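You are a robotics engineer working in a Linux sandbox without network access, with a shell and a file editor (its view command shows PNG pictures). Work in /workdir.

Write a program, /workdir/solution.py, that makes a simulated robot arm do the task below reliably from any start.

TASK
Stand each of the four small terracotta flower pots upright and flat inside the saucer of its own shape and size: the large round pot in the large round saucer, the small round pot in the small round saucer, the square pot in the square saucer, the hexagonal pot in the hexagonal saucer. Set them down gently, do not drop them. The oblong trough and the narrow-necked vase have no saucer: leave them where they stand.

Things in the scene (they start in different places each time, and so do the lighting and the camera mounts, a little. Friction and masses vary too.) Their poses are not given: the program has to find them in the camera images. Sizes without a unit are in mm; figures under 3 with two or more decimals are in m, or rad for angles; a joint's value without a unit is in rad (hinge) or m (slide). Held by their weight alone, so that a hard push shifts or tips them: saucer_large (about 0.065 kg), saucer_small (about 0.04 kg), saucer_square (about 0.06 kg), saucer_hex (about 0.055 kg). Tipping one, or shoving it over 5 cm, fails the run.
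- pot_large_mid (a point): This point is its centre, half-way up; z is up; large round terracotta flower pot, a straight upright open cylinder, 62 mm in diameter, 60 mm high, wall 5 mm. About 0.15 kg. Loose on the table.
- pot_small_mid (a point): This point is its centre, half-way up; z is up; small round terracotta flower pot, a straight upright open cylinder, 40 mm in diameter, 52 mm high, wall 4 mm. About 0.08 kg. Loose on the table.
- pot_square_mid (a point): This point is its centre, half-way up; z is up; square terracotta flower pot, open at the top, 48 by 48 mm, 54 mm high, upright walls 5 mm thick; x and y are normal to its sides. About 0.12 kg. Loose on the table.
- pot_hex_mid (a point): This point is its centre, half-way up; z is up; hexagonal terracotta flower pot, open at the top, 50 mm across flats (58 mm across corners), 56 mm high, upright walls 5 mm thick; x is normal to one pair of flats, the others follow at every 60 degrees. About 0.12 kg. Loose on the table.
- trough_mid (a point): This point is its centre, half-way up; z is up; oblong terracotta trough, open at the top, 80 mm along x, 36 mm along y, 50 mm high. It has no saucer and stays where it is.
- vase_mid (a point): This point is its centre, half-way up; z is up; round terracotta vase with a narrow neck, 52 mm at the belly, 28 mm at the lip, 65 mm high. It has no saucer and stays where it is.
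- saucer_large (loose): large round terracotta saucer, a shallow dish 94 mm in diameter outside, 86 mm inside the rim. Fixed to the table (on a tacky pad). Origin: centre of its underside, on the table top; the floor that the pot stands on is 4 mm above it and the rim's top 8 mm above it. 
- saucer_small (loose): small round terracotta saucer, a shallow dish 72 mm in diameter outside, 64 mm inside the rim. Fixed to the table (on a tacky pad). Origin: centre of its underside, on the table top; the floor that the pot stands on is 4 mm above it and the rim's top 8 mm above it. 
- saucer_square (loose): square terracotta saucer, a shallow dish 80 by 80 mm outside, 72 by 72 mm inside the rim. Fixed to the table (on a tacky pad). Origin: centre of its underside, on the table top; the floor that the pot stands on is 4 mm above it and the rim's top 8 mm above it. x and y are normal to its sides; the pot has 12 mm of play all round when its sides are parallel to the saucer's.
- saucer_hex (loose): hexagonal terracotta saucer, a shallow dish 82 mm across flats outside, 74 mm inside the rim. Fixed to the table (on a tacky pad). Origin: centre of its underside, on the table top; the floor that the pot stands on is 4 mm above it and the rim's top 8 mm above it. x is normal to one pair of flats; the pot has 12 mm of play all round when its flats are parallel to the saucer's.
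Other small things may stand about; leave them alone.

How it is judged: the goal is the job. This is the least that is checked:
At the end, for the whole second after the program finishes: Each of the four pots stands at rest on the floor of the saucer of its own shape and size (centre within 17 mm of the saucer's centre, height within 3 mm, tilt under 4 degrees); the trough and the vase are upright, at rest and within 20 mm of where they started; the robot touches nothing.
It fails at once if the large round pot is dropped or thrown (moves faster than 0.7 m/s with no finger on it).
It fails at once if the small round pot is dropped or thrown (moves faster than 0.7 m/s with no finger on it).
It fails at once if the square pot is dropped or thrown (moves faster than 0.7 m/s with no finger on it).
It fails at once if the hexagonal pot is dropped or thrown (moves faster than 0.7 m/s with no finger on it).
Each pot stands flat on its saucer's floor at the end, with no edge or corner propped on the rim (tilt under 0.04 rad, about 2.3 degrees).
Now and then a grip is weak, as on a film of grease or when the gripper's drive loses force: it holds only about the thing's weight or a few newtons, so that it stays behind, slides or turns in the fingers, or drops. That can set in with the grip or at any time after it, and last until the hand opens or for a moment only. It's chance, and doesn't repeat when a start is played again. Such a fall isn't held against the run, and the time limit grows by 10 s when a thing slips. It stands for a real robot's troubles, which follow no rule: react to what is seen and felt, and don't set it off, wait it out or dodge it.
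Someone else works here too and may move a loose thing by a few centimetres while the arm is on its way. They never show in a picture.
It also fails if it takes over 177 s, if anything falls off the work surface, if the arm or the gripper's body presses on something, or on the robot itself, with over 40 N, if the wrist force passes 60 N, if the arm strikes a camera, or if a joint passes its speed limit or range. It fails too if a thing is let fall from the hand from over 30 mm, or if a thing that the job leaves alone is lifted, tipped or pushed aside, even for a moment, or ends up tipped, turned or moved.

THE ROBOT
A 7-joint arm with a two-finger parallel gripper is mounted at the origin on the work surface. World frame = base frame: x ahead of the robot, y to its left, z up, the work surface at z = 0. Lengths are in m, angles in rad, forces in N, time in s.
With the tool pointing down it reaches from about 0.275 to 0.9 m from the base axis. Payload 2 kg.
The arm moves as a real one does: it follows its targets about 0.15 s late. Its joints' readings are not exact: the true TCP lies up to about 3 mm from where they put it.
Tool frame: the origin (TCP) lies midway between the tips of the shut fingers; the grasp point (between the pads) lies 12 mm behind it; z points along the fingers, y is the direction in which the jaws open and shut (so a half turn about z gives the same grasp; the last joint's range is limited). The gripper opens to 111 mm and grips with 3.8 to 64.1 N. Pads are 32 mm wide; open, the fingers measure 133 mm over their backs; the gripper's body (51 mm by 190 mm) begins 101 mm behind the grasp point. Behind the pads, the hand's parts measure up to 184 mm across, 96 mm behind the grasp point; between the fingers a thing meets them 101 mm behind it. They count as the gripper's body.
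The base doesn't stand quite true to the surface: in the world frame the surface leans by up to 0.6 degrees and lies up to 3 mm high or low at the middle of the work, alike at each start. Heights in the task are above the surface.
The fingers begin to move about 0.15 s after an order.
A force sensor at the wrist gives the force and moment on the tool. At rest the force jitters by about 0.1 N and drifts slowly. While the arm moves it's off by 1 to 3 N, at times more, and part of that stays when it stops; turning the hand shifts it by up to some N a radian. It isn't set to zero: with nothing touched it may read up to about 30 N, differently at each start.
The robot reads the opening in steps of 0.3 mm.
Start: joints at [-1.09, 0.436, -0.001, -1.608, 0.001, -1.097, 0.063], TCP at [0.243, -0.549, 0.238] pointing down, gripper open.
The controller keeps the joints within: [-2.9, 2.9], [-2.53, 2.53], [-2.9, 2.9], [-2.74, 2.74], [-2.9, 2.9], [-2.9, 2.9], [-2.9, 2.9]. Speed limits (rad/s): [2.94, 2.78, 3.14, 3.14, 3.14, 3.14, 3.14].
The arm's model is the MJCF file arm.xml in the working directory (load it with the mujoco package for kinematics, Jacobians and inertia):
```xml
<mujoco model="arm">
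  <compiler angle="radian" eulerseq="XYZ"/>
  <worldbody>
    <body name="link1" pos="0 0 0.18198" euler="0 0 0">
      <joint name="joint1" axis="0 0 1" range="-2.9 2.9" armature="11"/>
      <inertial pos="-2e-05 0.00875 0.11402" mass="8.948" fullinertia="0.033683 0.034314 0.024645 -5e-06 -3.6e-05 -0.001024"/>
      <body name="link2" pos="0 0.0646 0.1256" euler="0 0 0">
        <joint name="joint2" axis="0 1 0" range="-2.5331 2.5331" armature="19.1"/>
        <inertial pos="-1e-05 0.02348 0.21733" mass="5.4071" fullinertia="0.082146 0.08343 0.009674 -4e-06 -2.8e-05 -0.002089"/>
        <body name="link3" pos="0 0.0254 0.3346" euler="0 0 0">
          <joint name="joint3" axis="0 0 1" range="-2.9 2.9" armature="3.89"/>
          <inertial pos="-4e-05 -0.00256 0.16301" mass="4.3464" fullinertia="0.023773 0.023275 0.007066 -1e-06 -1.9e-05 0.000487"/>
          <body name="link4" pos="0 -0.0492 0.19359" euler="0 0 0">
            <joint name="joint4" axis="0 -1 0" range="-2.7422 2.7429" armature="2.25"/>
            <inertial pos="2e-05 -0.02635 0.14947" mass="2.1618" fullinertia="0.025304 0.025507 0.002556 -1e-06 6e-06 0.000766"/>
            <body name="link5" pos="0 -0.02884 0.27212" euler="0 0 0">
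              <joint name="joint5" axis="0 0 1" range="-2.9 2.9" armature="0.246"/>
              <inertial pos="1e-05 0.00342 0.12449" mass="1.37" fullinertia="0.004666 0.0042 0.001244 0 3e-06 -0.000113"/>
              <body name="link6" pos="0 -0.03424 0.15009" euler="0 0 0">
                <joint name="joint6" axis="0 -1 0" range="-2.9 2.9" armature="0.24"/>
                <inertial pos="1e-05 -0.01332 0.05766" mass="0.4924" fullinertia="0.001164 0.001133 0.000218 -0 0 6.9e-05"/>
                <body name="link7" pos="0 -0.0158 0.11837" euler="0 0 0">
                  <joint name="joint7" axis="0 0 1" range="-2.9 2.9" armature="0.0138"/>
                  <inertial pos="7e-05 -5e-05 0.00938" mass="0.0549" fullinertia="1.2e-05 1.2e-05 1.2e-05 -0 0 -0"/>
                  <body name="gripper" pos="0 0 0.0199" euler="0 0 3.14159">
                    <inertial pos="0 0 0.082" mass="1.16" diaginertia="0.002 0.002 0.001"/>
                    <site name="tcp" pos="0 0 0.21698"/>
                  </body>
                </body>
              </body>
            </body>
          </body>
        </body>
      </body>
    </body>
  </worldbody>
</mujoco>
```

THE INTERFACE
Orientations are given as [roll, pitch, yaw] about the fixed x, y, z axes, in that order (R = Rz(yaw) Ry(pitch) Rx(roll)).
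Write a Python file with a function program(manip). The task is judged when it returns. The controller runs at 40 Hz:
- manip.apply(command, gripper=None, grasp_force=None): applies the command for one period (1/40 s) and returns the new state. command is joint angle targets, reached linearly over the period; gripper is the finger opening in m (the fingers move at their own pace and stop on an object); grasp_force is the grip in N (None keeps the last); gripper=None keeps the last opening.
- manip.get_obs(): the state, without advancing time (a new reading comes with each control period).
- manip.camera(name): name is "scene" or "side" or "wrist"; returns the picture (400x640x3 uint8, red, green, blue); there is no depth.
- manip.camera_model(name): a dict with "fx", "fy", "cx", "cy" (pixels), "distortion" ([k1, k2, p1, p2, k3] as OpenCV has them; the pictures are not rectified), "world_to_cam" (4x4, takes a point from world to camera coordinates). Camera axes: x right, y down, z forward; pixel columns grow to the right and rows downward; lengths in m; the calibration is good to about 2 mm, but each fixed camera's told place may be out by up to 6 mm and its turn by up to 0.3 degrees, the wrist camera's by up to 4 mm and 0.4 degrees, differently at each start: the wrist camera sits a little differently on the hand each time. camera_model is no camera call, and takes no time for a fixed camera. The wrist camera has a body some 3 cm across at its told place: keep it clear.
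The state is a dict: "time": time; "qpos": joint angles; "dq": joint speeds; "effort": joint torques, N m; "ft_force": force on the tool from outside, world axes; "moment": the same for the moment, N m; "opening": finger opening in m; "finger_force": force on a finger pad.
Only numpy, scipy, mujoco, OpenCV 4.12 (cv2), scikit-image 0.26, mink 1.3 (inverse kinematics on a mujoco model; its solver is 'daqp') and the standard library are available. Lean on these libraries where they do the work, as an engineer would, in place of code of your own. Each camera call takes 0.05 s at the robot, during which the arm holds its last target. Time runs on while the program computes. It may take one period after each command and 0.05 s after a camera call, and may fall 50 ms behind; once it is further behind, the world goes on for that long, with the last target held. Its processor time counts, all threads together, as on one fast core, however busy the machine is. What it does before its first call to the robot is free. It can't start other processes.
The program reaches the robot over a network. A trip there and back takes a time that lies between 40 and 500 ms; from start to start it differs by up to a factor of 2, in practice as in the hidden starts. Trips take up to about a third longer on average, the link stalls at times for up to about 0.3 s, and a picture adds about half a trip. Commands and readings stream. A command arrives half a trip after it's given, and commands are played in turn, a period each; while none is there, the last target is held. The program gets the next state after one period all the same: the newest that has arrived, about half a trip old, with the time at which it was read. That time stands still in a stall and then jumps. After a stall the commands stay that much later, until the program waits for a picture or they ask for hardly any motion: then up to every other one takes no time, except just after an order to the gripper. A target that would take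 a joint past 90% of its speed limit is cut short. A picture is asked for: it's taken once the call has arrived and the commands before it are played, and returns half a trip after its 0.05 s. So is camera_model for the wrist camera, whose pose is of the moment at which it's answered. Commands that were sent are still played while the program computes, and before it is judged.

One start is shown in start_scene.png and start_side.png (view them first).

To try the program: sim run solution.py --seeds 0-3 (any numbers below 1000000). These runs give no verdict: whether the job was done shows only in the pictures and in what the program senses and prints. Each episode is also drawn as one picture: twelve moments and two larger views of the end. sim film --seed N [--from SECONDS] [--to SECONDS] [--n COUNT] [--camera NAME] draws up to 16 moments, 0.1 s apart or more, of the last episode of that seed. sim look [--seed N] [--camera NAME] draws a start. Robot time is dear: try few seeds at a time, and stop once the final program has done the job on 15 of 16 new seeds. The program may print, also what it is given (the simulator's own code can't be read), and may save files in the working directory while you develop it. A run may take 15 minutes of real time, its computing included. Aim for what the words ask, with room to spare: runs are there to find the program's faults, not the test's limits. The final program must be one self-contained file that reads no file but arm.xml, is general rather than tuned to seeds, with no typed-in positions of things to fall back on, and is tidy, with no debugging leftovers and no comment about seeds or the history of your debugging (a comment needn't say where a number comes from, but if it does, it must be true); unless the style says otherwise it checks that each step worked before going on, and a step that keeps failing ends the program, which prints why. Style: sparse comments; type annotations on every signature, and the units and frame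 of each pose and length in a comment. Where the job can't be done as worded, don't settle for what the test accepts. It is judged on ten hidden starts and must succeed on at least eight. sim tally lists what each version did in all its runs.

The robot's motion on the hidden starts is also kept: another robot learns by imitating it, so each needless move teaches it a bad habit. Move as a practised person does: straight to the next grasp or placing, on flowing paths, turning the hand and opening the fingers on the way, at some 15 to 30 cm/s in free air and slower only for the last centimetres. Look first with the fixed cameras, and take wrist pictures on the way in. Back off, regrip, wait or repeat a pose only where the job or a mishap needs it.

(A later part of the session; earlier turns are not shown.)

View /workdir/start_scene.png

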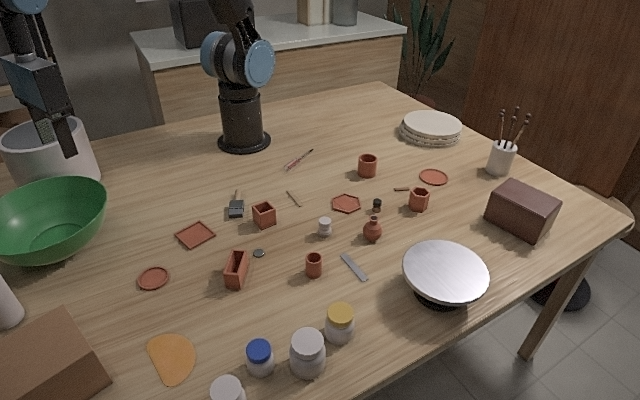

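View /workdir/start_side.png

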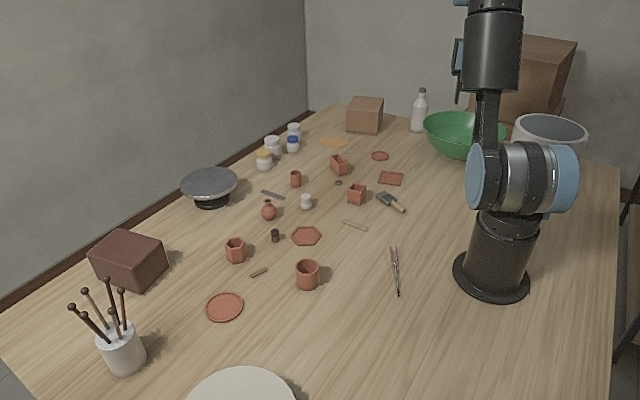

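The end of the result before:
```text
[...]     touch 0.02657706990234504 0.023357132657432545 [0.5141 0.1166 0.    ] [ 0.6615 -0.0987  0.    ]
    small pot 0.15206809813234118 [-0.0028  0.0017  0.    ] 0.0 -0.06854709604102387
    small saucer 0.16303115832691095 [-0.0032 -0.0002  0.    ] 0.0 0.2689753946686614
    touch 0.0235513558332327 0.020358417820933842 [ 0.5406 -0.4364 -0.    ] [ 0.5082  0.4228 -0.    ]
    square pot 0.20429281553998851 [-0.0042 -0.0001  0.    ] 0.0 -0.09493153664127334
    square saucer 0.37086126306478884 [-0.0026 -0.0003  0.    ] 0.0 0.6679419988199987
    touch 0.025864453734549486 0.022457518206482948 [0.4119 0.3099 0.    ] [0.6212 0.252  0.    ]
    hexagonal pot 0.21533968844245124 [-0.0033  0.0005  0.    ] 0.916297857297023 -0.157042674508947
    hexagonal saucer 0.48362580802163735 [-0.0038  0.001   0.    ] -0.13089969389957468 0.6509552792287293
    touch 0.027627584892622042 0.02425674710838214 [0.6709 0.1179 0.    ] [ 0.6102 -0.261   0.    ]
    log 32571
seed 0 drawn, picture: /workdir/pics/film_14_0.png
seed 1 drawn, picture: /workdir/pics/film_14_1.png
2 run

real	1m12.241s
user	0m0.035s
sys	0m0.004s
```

```bash
cd /workdir; cat > dev/w.py <<'E'
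import pickle,sys,numpy as np,cv2
L=pickle.load(open(f'dev/data/r{sys.argv[1]}.pkl','rb'))
I=[cv2.putText(im[:340,90:550].copy(),f"{o['time']:.1f}",(5,20),0,.7,(0,0,255),2) for n,im,o in L['pics'] if n=='wrist']
I+= [I[0]*0]*(-len(I)%4)
cv2.imwrite(sys.argv[2],np.vstack([np.hstack(I[i:i+4]) for i in range(0,len(I),4)])[...,::-1])
E
python dev/w.py 38514 dev/o.png; python dev/w.py 32571 dev/o2.png
cat > dev/t.py <<'E'
import pickle,sys,numpy as np,mujoco
np.set_printoptions(precision=1,suppress=True,linewidth=200)
L=pickle.load(open(f'dev/data/r{sys.argv[1]}.pkl','rb'))
m=mujoco.MjModel.from_xml_path('arm.xml');D=mujoco.MjData(m)
def fk(q): D.qpos[:]=q;mujoco.mj_kinematics(m,D);return D.site_xpos[0]*1000
for o in L['obs'][::int(sys.argv[4])]:
    if float(sys.argv[2])<o['time']<float(sys.argv[3]): print(f"{o['time']:.3f}",fk(o['qpos']),f"{fk(o['cmd'])[2]:.1f}",o['ft_force']-L['obs'][0]['ft_force'],o['g'],f"{o['opening']*1000:.1f} {o['finger_force']:.1f}")
E
python dev/t.py 38514 4.5 17 3; python -c "import matplotlib"
```

View /workdir/dev/o.png

View /workdir/dev/o2.png

View /workdir/pics/film_14_0.png

```text
4.575 [494.4 -89.9 100.9] 100.0 [-1.3 -0.2 -0.2] None 111.2 0.0
4.650 [494.4 -90.  100.8] 99.8 [-1.2 -0.2 -0.1] None 111.2 0.0
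4.725 [494.4 -90.1 100.8] 99.0 [-1.3 -0.2 -0. ] None 111.2 0.0
4.800 [494.3 -90.2 100.8] 97.0 [-1.3 -0.2 -0.1] None 111.2 0.0
4.875 [494.3 -90.3 100.7] 93.3 [-1.4 -0.5  0. ] None 107.7 0.0
4.950 [494.2 -90.6 100.3] 88.0 [-1.3 -0.1  0. ] None 95.8 0.0
5.025 [494.4 -91.1  99.2] 81.5 [-1.2 -0.1  0. ] None 92.9 0.0
5.100 [494.7 -92.3  96.9] 74.4 [-2.1  0.  -0.3] None 92.3 0.0
5.175 [495.5 -94.1  93. ] 67.0 [-1.8 -1.6 -0.2] None 92.0 0.0
5.250 [496.8 -96.2  87.6] 59.6 [-1.1 -1.7  0.9] None 92.0 0.0
5.325 [498.1 -98.1  81.2] 52.1 [-1.4 -0.3 -0.9] None 92.0 0.0
5.400 [499.2 -99.3  74.1] 44.6 [-1.7  0.4 -0.9] None 92.0 0.0
5.475 [499.1 -99.7  66.6] 37.4 [-1.4 -0.4  0.2] None 92.0 0.0
5.550 [498.7 -99.7  59.1] 31.1 [-1.3  0.1  1.1] None 92.0 0.0
5.625 [498.7 -99.7  51.8] 26.3 [-1.9  0.   0.1] None 92.0 0.0
5.700 [498.7 -99.7  44.5] 23.5 [-1.2 -0.7  0.6] None 92.0 0.0
5.775 [498.7 -99.7  37.5] 22.3 [-1.1 -1.   0.1] None 92.0 0.0
5.850 [498.5 -99.7  31.2] 22.0 [-1.  -0.5 -0.5] None 92.0 0.0
5.925 [498.2 -99.6  26.4] 22.0 [-0.7 -0.4  0.7] 0 92.0 0.0
6.000 [498.2 -99.6  23.6] 22.0 [-0.7  0.1  0.1] 0 92.0 0.0
6.075 [498.4 -99.6  22.4] 22.0 [-1.3  0.1 -0.1] 0 92.0 0.0
6.150 [498.8 -99.7  22.3] 22.0 [-1.2 -0.1  0. ] 0 92.0 0.0
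6.225 [499.  -99.7  22.3] 22.0 [-1.4 -0.3 -0.1] 0 91.7 0.0
6.300 [499.  -99.8  22.3] 22.0 [-1.3 -0.2 -0.1] 0 78.1 0.0
6.375 [499.  -99.8  22.3] 22.0 [-1.  -0.4  0.2] 0 60.2 20.3
6.450 [499.  -99.8  22.3] 22.0 [-1.2  0.   1.1] 0 60.2 20.0
6.525 [499.  -99.8  22.3] 22.0 [-1.2 -0.   1. ] 0 60.2 20.0
6.600 [499.  -99.8  22.3] 22.0 [-1.1 -0.1  1.1] 0 60.2 20.0
6.675 [499.  -99.7  22.3] 22.0 [-1.2 -0.7  0.8] 0 60.2 20.0
6.750 [499.  -99.7  22.3] 22.0 [-1.2 -0.8  1.6] 0 60.2 20.0
6.825 [499.  -99.7  22.3] 22.0 [-1.2 -1.   1.5] 0 60.2 20.0
6.900 [499.  -99.7  22.3] 22.0 [-1.3 -1.1  1.7] 0 60.2 20.0
6.975 [499.  -99.7  22.3] 22.0 [-1.2 -1.   1.7] 0 60.2 20.0
7.050 [499.  -99.7  22.3] 22.0 [-1.6 -0.9  5.8] None 60.2 20.0
7.125 [499.  -99.7  22.3] 22.2 [-1.7 -1.1  5.7] None 60.2 20.0
7.200 [499.  -99.7  22.3] 23.4 [-1.7 -0.9  5.6] None 60.2 20.0
7.275 [499.  -99.7  22.3] 27.2 [-1.7 -1.   5.6] None 60.2 20.0
7.350 [499.  -99.7  22.3] 34.7 [-1.6 -0.9  5.8] None 60.2 20.0
7.425 [499.  -99.7  22.3] 45.9 [-1.5 -0.9  5.1] None 60.2 20.0
7.500 [498.1 -99.5  22.8] 59.6 [-0.7 -0.1 -1.4] None 60.2 20.0
7.575 [496.2 -99.3  25.8] 74.4 [-1.   0.2 -3.1] None 60.2 20.0
7.650 [495.9 -99.3  33.2] 89.1 [-2.4 -0.6 -2.7] None 60.2 20.0
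7.725 [496.9 -99.4  44.9] 102.6 [-2.1  0.8 -2.7] None 60.2 20.0
7.800 [497.9 -99.5  59.1] 113.3 [-0.8  0.8 -1.1] None 60.2 20.0
7.875 [498.4 -99.6  74.1] 120.4 [-0.7  1.1 -0.1] None 60.2 20.0
7.950 [498.5 -99.7  88.9] 123.8 [-1.5  0.5 -0.2] None 60.2 20.0
8.025 [ 497.5 -100.8  102.4] 124.9 [-0.7  0.8 -1.9] None 60.2 20.0
8.100 [ 494.3 -104.4  113.1] 125.0 [-0.5  0.8  0.3] None 60.2 20.0
8.175 [ 488.2 -111.6  120.4] 125.0 [-1.2  1.7  0.1] None 60.2 20.0
8.250 [ 477.8 -122.1  123.8] 125.0 [ 0.3 -0.6 -0.8] None 60.2 20.0
8.325 [ 464.4 -134.4  124.8] 125.0 [-0.8 -2.   0.1] None 60.2 20.0
8.400 [ 451.2 -147.7  125. ] 125.0 [-0.9 -0.5  0.5] None 60.2 20.0
8.475 [ 437.9 -161.2  125.1] 125.0 [-2.4 -0.6 -0.3] None 60.2 20.0
8.550 [ 424.7 -174.6  125.1] 125.0 [-0.3 -0.9 -1.6] None 60.2 20.0
8.625 [ 411.6 -188.   125.1] 125.0 [-0.8 -2.3 -2.3] None 60.2 20.0
8.700 [ 398.5 -201.2  125.1] 125.0 [-1.1 -1.6 -0.5] None 60.2 20.0
8.775 [ 385.9 -214.   125.2] 125.0 [ 1.5 -0.4 -1.2] None 60.2 20.0
8.850 [ 374.5 -225.5  125.2] 125.0 [-2.7  0.1 -2.4] None 60.2 20.0
8.925 [ 365.6 -234.5  125.2] 125.0 [-2.5 -1.  -0.3] None 60.2 20.0
9.300 [ 357.5 -243.4  125. ] 125.0 [-0.9 -0.1 -1.2] None 60.2 20.0
9.375 [ 357.5 -243.3  125. ] 124.6 [-0.7  0.1 -1. ] None 60.2 20.0
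9.450 [ 357.5 -243.3  125. ] 123.3 [-0.8  0.1 -1.1] None 60.2 20.0
9.525 [ 357.5 -243.3  125. ] 120.4 [-0.8  0.1 -1.2] None 60.2 20.0
9.600 [ 357.6 -243.3  125. ] 115.8 [-0.6 -0.1 -0.8] None 60.2 20.0
9.675 [ 357.8 -243.4  124.8] 109.7 [-1.  -0.1 -0.6] None 60.2 20.0
9.750 [ 359.2 -244.5  123.7] 102.9 [-1.3  0.  -0.7] None 60.2 20.0
9.825 [ 362.6 -247.1  121.1] 95.9 [-0.6  0.6 -0.6] None 60.2 20.0
9.900 [ 367.5 -251.   116.4] 88.9 [-2.1  0.8 -1.1] None 60.2 20.0
9.975 [ 373.3 -255.6  110. ] 81.8 [-2.7  0.9 -1.2] None 60.2 20.0
10.050 [ 379.6 -260.6  102.6] 74.5 [-1.   1.5 -1.5] None 60.2 20.0
10.125 [ 386.  -265.6   95. ] 67.1 [-0.3  0.6 -2.1] None 60.2 20.0
10.200 [ 391.9 -270.1   87.7] 59.7 [-1.   0.8 -1.8] None 60.2 20.0
10.275 [ 396.6 -273.7   80.6] 52.8 [-1.6 -0.9 -1. ] None 60.2 20.0
10.350 [ 399.7 -276.1   73.6] 47.0 [-0.5 -1.2 -1.6] None 60.2 20.0
10.425 [ 401.4 -277.3   66.7] 43.0 [-0.7  0.2 -1.1] None 60.2 20.0
10.500 [ 402.8 -278.1   60.1] 40.9 [-0.3 -0.4 -0.2] None 60.2 20.0
10.575 [ 402.9 -278.2   53.5] 40.1 [-0.8 -0.4 -0.6] None 60.2 20.0
10.650 [ 402.5 -277.9   47.8] 40.0 [-0.3 -0.7 -0.7] None 60.2 20.0
11.025 [ 402.8 -278.    40.5] 40.0 [-0.8  0.  -0.9] None 60.2 20.0
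11.100 [ 402.9 -278.    40.5] 40.0 [-0.8 -0.1 -1. ] None 60.2 20.0
11.175 [ 402.9 -277.9   40.4] 39.9 [-1.1  0.1 -1.2] None 60.2 20.0
11.250 [ 402.8 -277.9   40.4] 39.6 [-0.9  0.1 -1.1] None 60.2 20.0
11.325 [ 402.8 -277.9   40.4] 39.0 [-1.   0.1 -1.1] None 60.2 20.0
11.400 [ 402.8 -277.9   40.3] 38.3 [-1. -0. -1.] None 60.2 20.0
11.475 [ 402.8 -277.9   40.1] 37.4 [-0.9  0.  -1.5] None 60.2 20.0
11.550 [ 402.7 -277.8   39.6] 36.6 [-0.9  0.2 -1.1] None 60.2 20.0
11.625 [ 402.7 -277.8   39.1] 35.7 [-1.  -0.  -0.7] None 60.2 20.0
11.700 [ 402.6 -277.8   38.3] 34.8 [-1.  -0.2 -0.9] None 60.2 20.0
11.775 [ 402.6 -277.8   37.4] 33.9 [-0.8 -0.2 -0.8] None 60.2 20.0
11.850 [ 402.6 -277.8   36.5] 33.0 [-0.9 -0.2 -0.9] None 60.2 20.0
11.925 [ 402.6 -277.7   35.6] 32.1 [-0.4 -0.2 -1. ] None 60.2 20.0
12.000 [ 402.6 -277.7   34.7] 31.2 [-0.5 -0.2 -1.4] None 60.2 20.0
12.075 [ 402.6 -277.8   33.8] 30.3 [-0.5  0.2 -1.3] None 60.2 20.0
12.150 [ 402.6 -277.8   32.9] 29.4 [-0.3 -0.  -1.2] None 60.2 20.0
12.225 [ 402.6 -277.8   32. ] 28.5 [-0.8  0.1 -0.9] None 60.2 20.0
12.300 [ 402.6 -277.8   31.1] 27.6 [-1.   0.3 -1.3] None 60.2 20.0
12.375 [ 402.6 -277.8   30.2] 26.7 [-1.   0.3 -1.3] None 60.2 20.0
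12.450 [ 402.6 -277.8   29.4] 25.8 [-1.3  0.2 -0.7] None 60.2 20.0
12.525 [ 402.6 -277.8   28.5] 24.9 [-0.8  0.6 -1. ] None 60.2 20.0
12.600 [ 402.6 -277.8   27.6] 24.0 [-0.5  0.5 -0.8] None 60.2 20.0
12.675 [ 402.6 -277.7   27. ] 27.1 [-2.9  6.4 36.7] None 60.2 20.0
12.750 [ 402.6 -277.7   27. ] 27.1 [-3.7  6.8 34.8] None 60.2 20.0
12.825 [ 402.6 -277.8   26.9] 27.1 [-4.   7.7 38.8] None 60.2 20.0
12.900 [ 402.7 -277.8   26.5] 27.1 [-3.4  6.3 36.2] None 60.2 20.0
12.975 [ 402.7 -277.8   26.6] 27.1 [-2.2  3.  12.2] 0.095 60.2 20.0
13.050 [ 402.7 -277.8   26.6] 27.1 [-1.7  2.2  9.3] 0.095 60.2 20.0
13.125 [ 402.7 -277.8   26.6] 27.1 [-1.4  2.   8.9] 0.095 60.2 20.0
13.200 [ 402.7 -277.8   26.6] 27.1 [-1.2  1.9  8.8] 0.095 60.2 20.0
13.275 [ 402.7 -277.8   26.6] 27.1 [-0.4 -0.   0.1] 0.095 68.4 0.0
13.350 [ 402.6 -277.8   26.5] 27.1 [-0.8 -0.   0.1] 0.095 86.3 0.0
13.425 [ 402.5 -277.8   26.5] 27.1 [-0.8  0.1  0.2] 0.095 93.2 0.0
13.500 [ 402.5 -277.8   26.5] 27.1 [-0.8  0.   0.1] 0.095 94.5 0.0
13.875 [ 402.5 -277.8   26.5] 27.1 [-0.9  0.   0.2] None 95.1 0.0
13.950 [ 402.5 -277.8   26.5] 27.4 [-0.9  0.1  0.1] None 95.1 0.0
14.025 [ 402.5 -277.8   26.5] 28.8 [-0.8  0.   0.1] None 95.1 0.0
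14.100 [ 402.5 -277.8   26.5] 32.6 [-0.9  0.1  0.2] None 95.1 0.0
14.175 [ 402.5 -277.8   26.5] 39.1 [-0.9  0.1  0.1] None 95.1 0.0
14.250 [ 402.3 -277.7   26.7] 48.3 [-0.7 -0.1 -0.2] None 95.1 0.0
14.325 [ 401.5 -277.2   28.1] 58.9 [-0.8  0.3 -0.5] None 95.1 0.0
14.400 [ 400.8 -276.8   31.8] 70.1 [-0.6 -0.8 -0.9] None 95.1 0.0
14.475 [ 401.  -276.9   38.6] 80.5 [-0.8  0.2 -0.4] None 95.1 0.0
14.550 [ 401.7 -277.4   48.1] 89.3 [-0.2  0.1 -0.8] None 95.1 0.0
14.625 [ 402.4 -277.8   59.2] 95.3 [-1.  -0.5 -0.2] None 95.1 0.0
14.700 [ 402.9 -278.1   70.6] 98.6 [-0.7  0.3 -0.8] None 95.1 0.0
14.775 [ 403.2 -278.2   81.2] 99.8 [-0.5 -0.3  1.9] None 95.1 0.0
14.850 [ 403.5 -278.4   90. ] 100.0 [-1.4  0.2 -0.1] None 95.1 0.0
15.225 [ 402.3 -277.7   99.6] 100.0 [-1.   0.1  0.2] None 95.1 0.0
15.300 [ 402.3 -277.7   99.7] 100.4 [-0.9 -0.   0. ] None 95.1 0.0
15.375 [ 402.4 -277.8   99.7] 102.2 [-0.9 -0.1  0.1] None 95.1 0.0
15.450 [ 402.4 -277.8   99.7] 105.9 [-0.8  0.   0.1] None 95.1 0.0
15.525 [ 402.4 -277.7   99.8] 110.8 [-1.  -0.1 -0.1] None 95.1 0.0
15.600 [ 402.2 -277.6  100. ] 115.5 [-0.6 -0.4 -0.2] None 95.1 0.0
15.675 [ 402.1 -277.4  101.6] 118.6 [-0.2 -0.2 -0.7] None 95.1 0.0
15.750 [ 403.4 -276.5  105.3] 119.8 [-0.3 -0.7 -0.4] None 95.1 0.0
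15.825 [ 407.8 -273.9  110.4] 120.0 [-1.2 -0.2  0.1] None 95.1 0.0
15.900 [ 416.  -268.7  115.7] 120.0 [-1.  -0.4 -0.1] None 95.1 0.0
15.975 [ 427.6 -260.6  119.6] 120.0 [-1.1  0.  -0.1] None 95.1 0.0
16.050 [ 441.4 -250.4  121.9] 120.0 [-0.6 -1.7  0.5] None 95.1 0.0
16.125 [ 456.  -239.1  122.5] 120.0 [-0.3 -0.3 -0.3] None 95.1 0.0
16.200 [ 470.8 -227.4  122.3] 120.0 [-1.2 -1.  -1.4] None 95.1 0.0
16.275 [ 485.6 -215.7  122. ] 120.0 [-0.5 -1.3 -0.7] None 95.1 0.0
16.350 [ 500.5 -204.2  121.9] 120.0 [-0.6 -1.4 -0.2] None 95.1 0.0
16.425 [ 515.4 -192.8  121.9] 120.0 [-2.9 -2.3  0.4] None 95.1 0.0
16.500 [ 530.3 -181.4  122. ] 120.0 [-1.  -0.   0.7] None 95.1 0.0
16.575 [ 545.3 -170.   122. ] 120.0 [-2.  -0.5 -0.3] None 95.1 0.0
16.650 [ 560.2 -158.6  122.1] 120.0 [-1.1 -0.6  0.4] None 95.1 0.0
16.725 [ 575.1 -147.2  122.1] 120.0 [-1.3  1.8 -0.2] None 95.1 0.0
16.800 [ 589.9 -135.8  122.1] 119.6 [-0.6  0.5  0.2] None 95.1 0.0
16.875 [ 604.8 -124.5  122.1] 117.8 [-0.6 -0.7  0.7] None 95.1 0.0
16.950 [ 619.7 -113.1  122.2] 114.1 [-1.1 -1.4 -0.4] None 95.1 0.0
Traceback (most recent call last):
  File "<string>", line 1, in <module>
    import matplotlib
ModuleNotFoundError: No module named 'matplotlib'
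```

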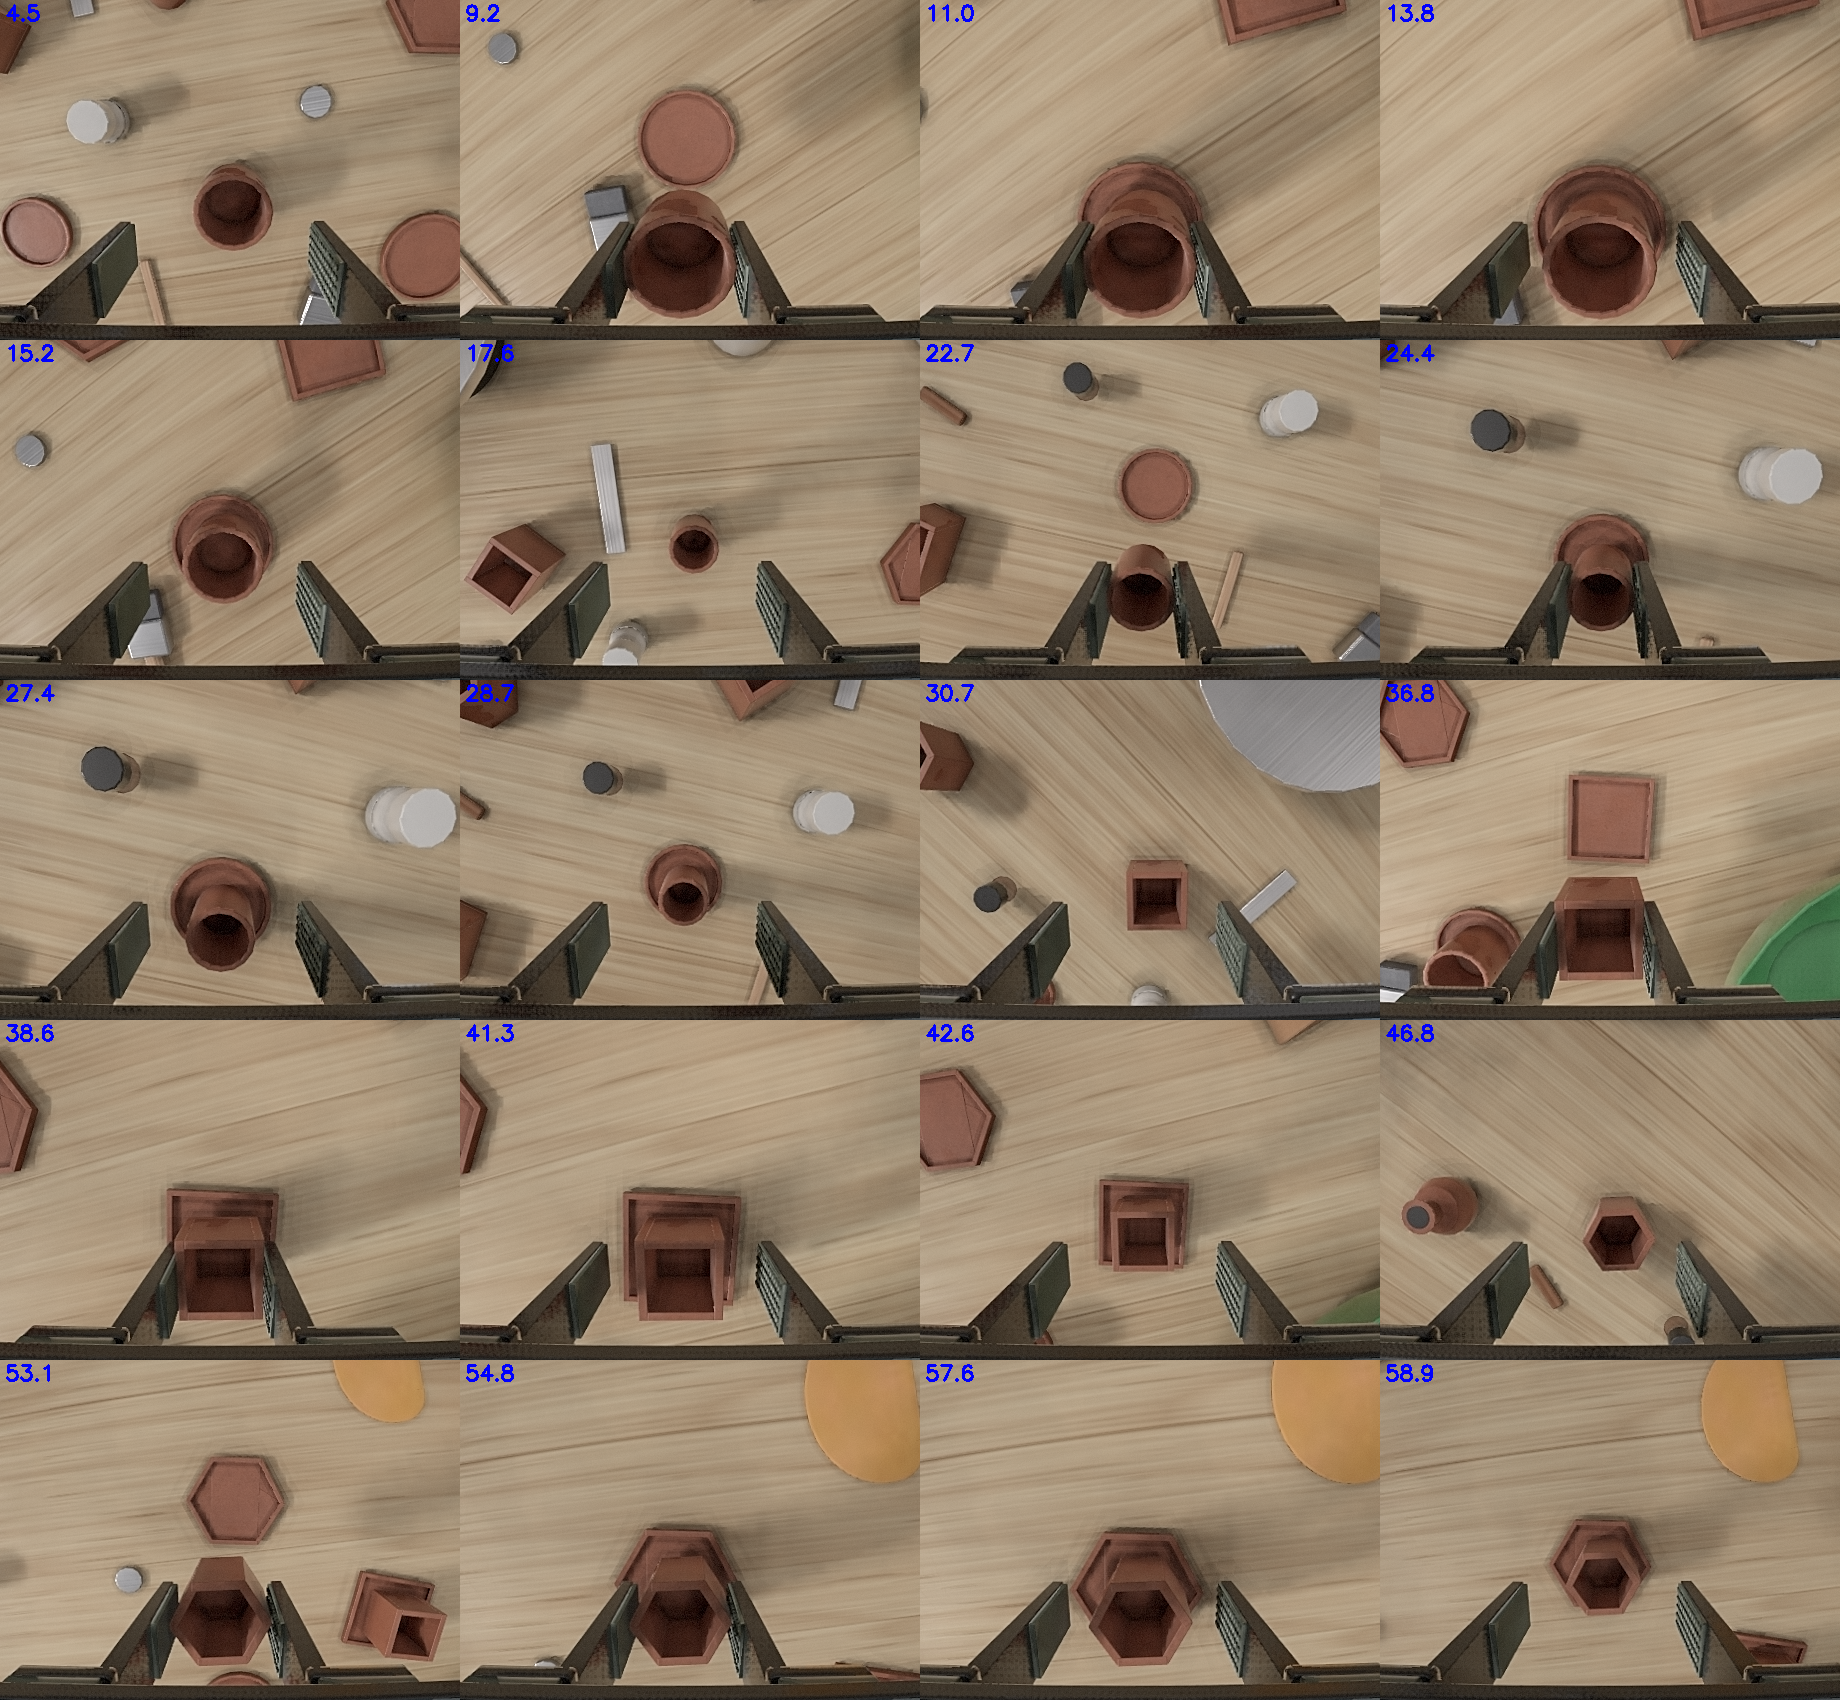

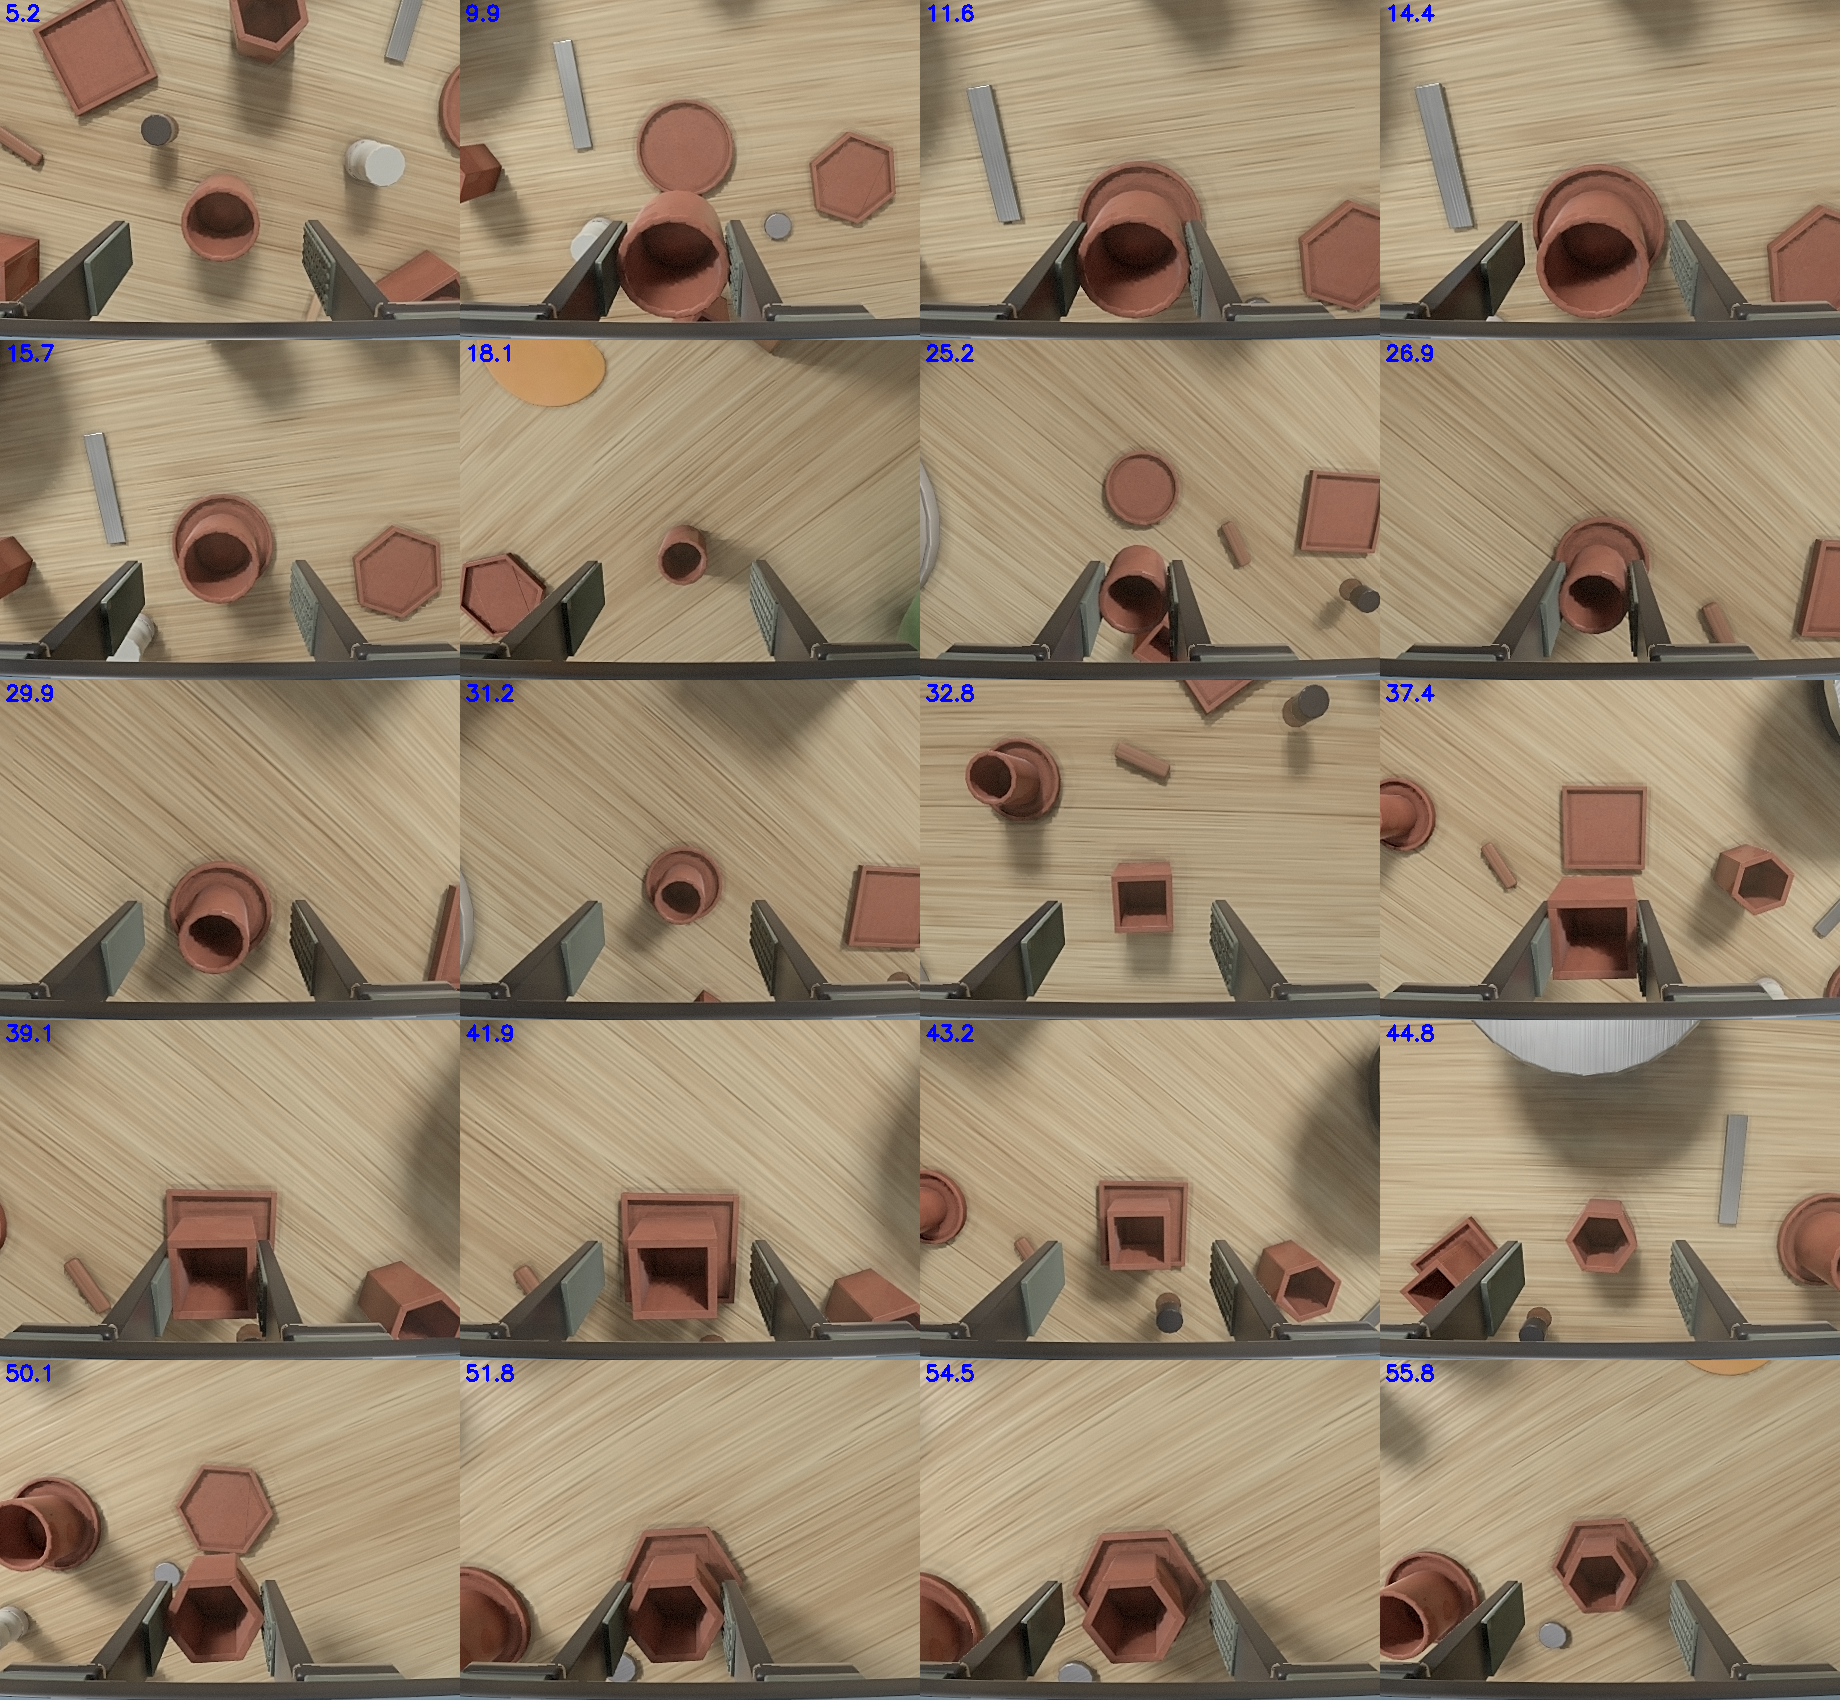

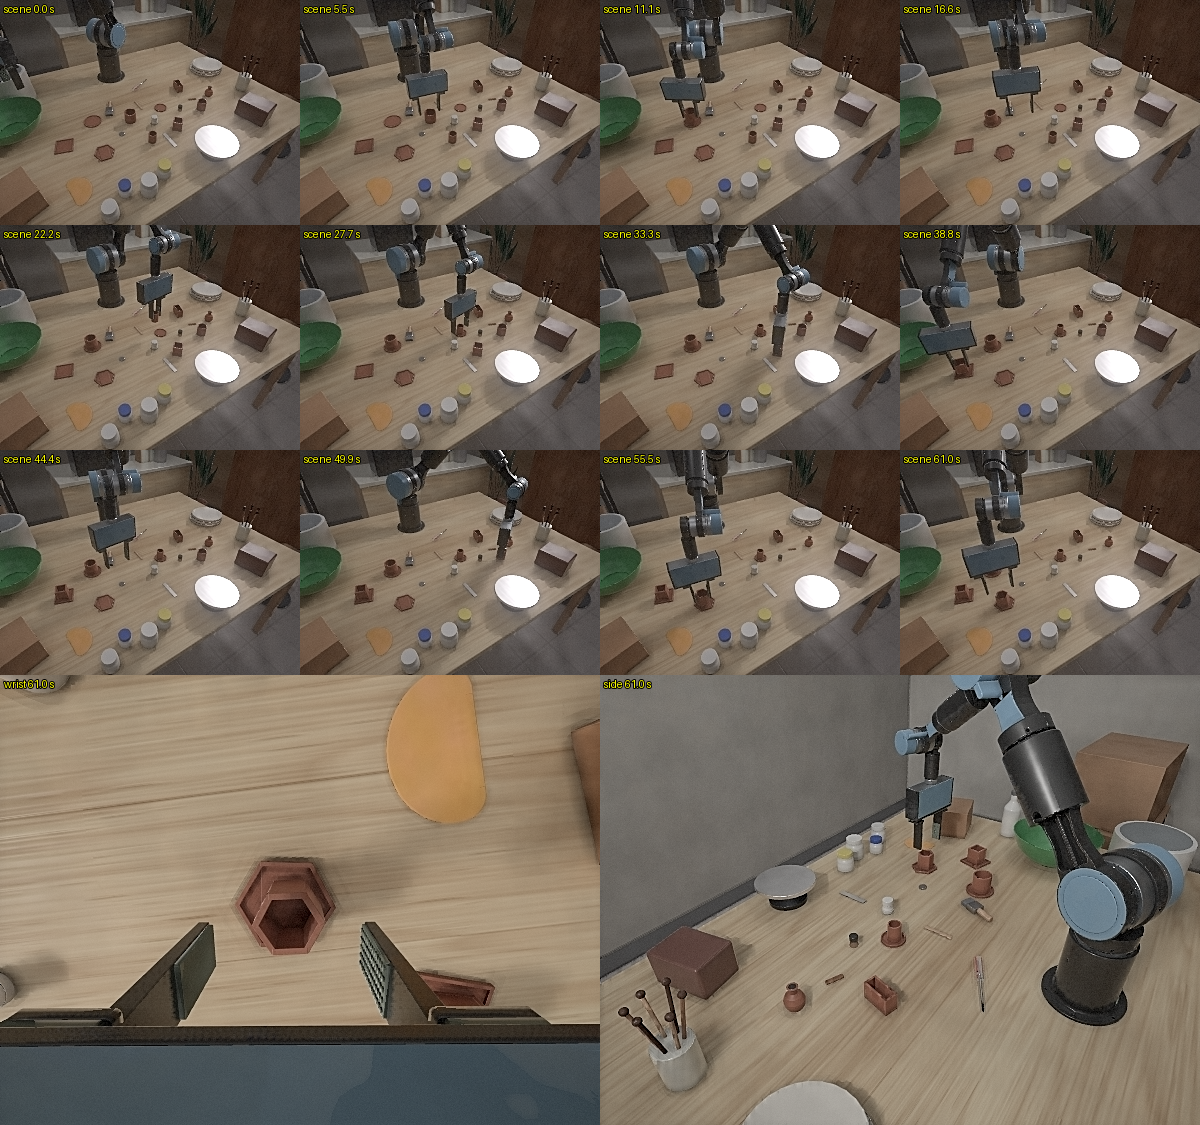

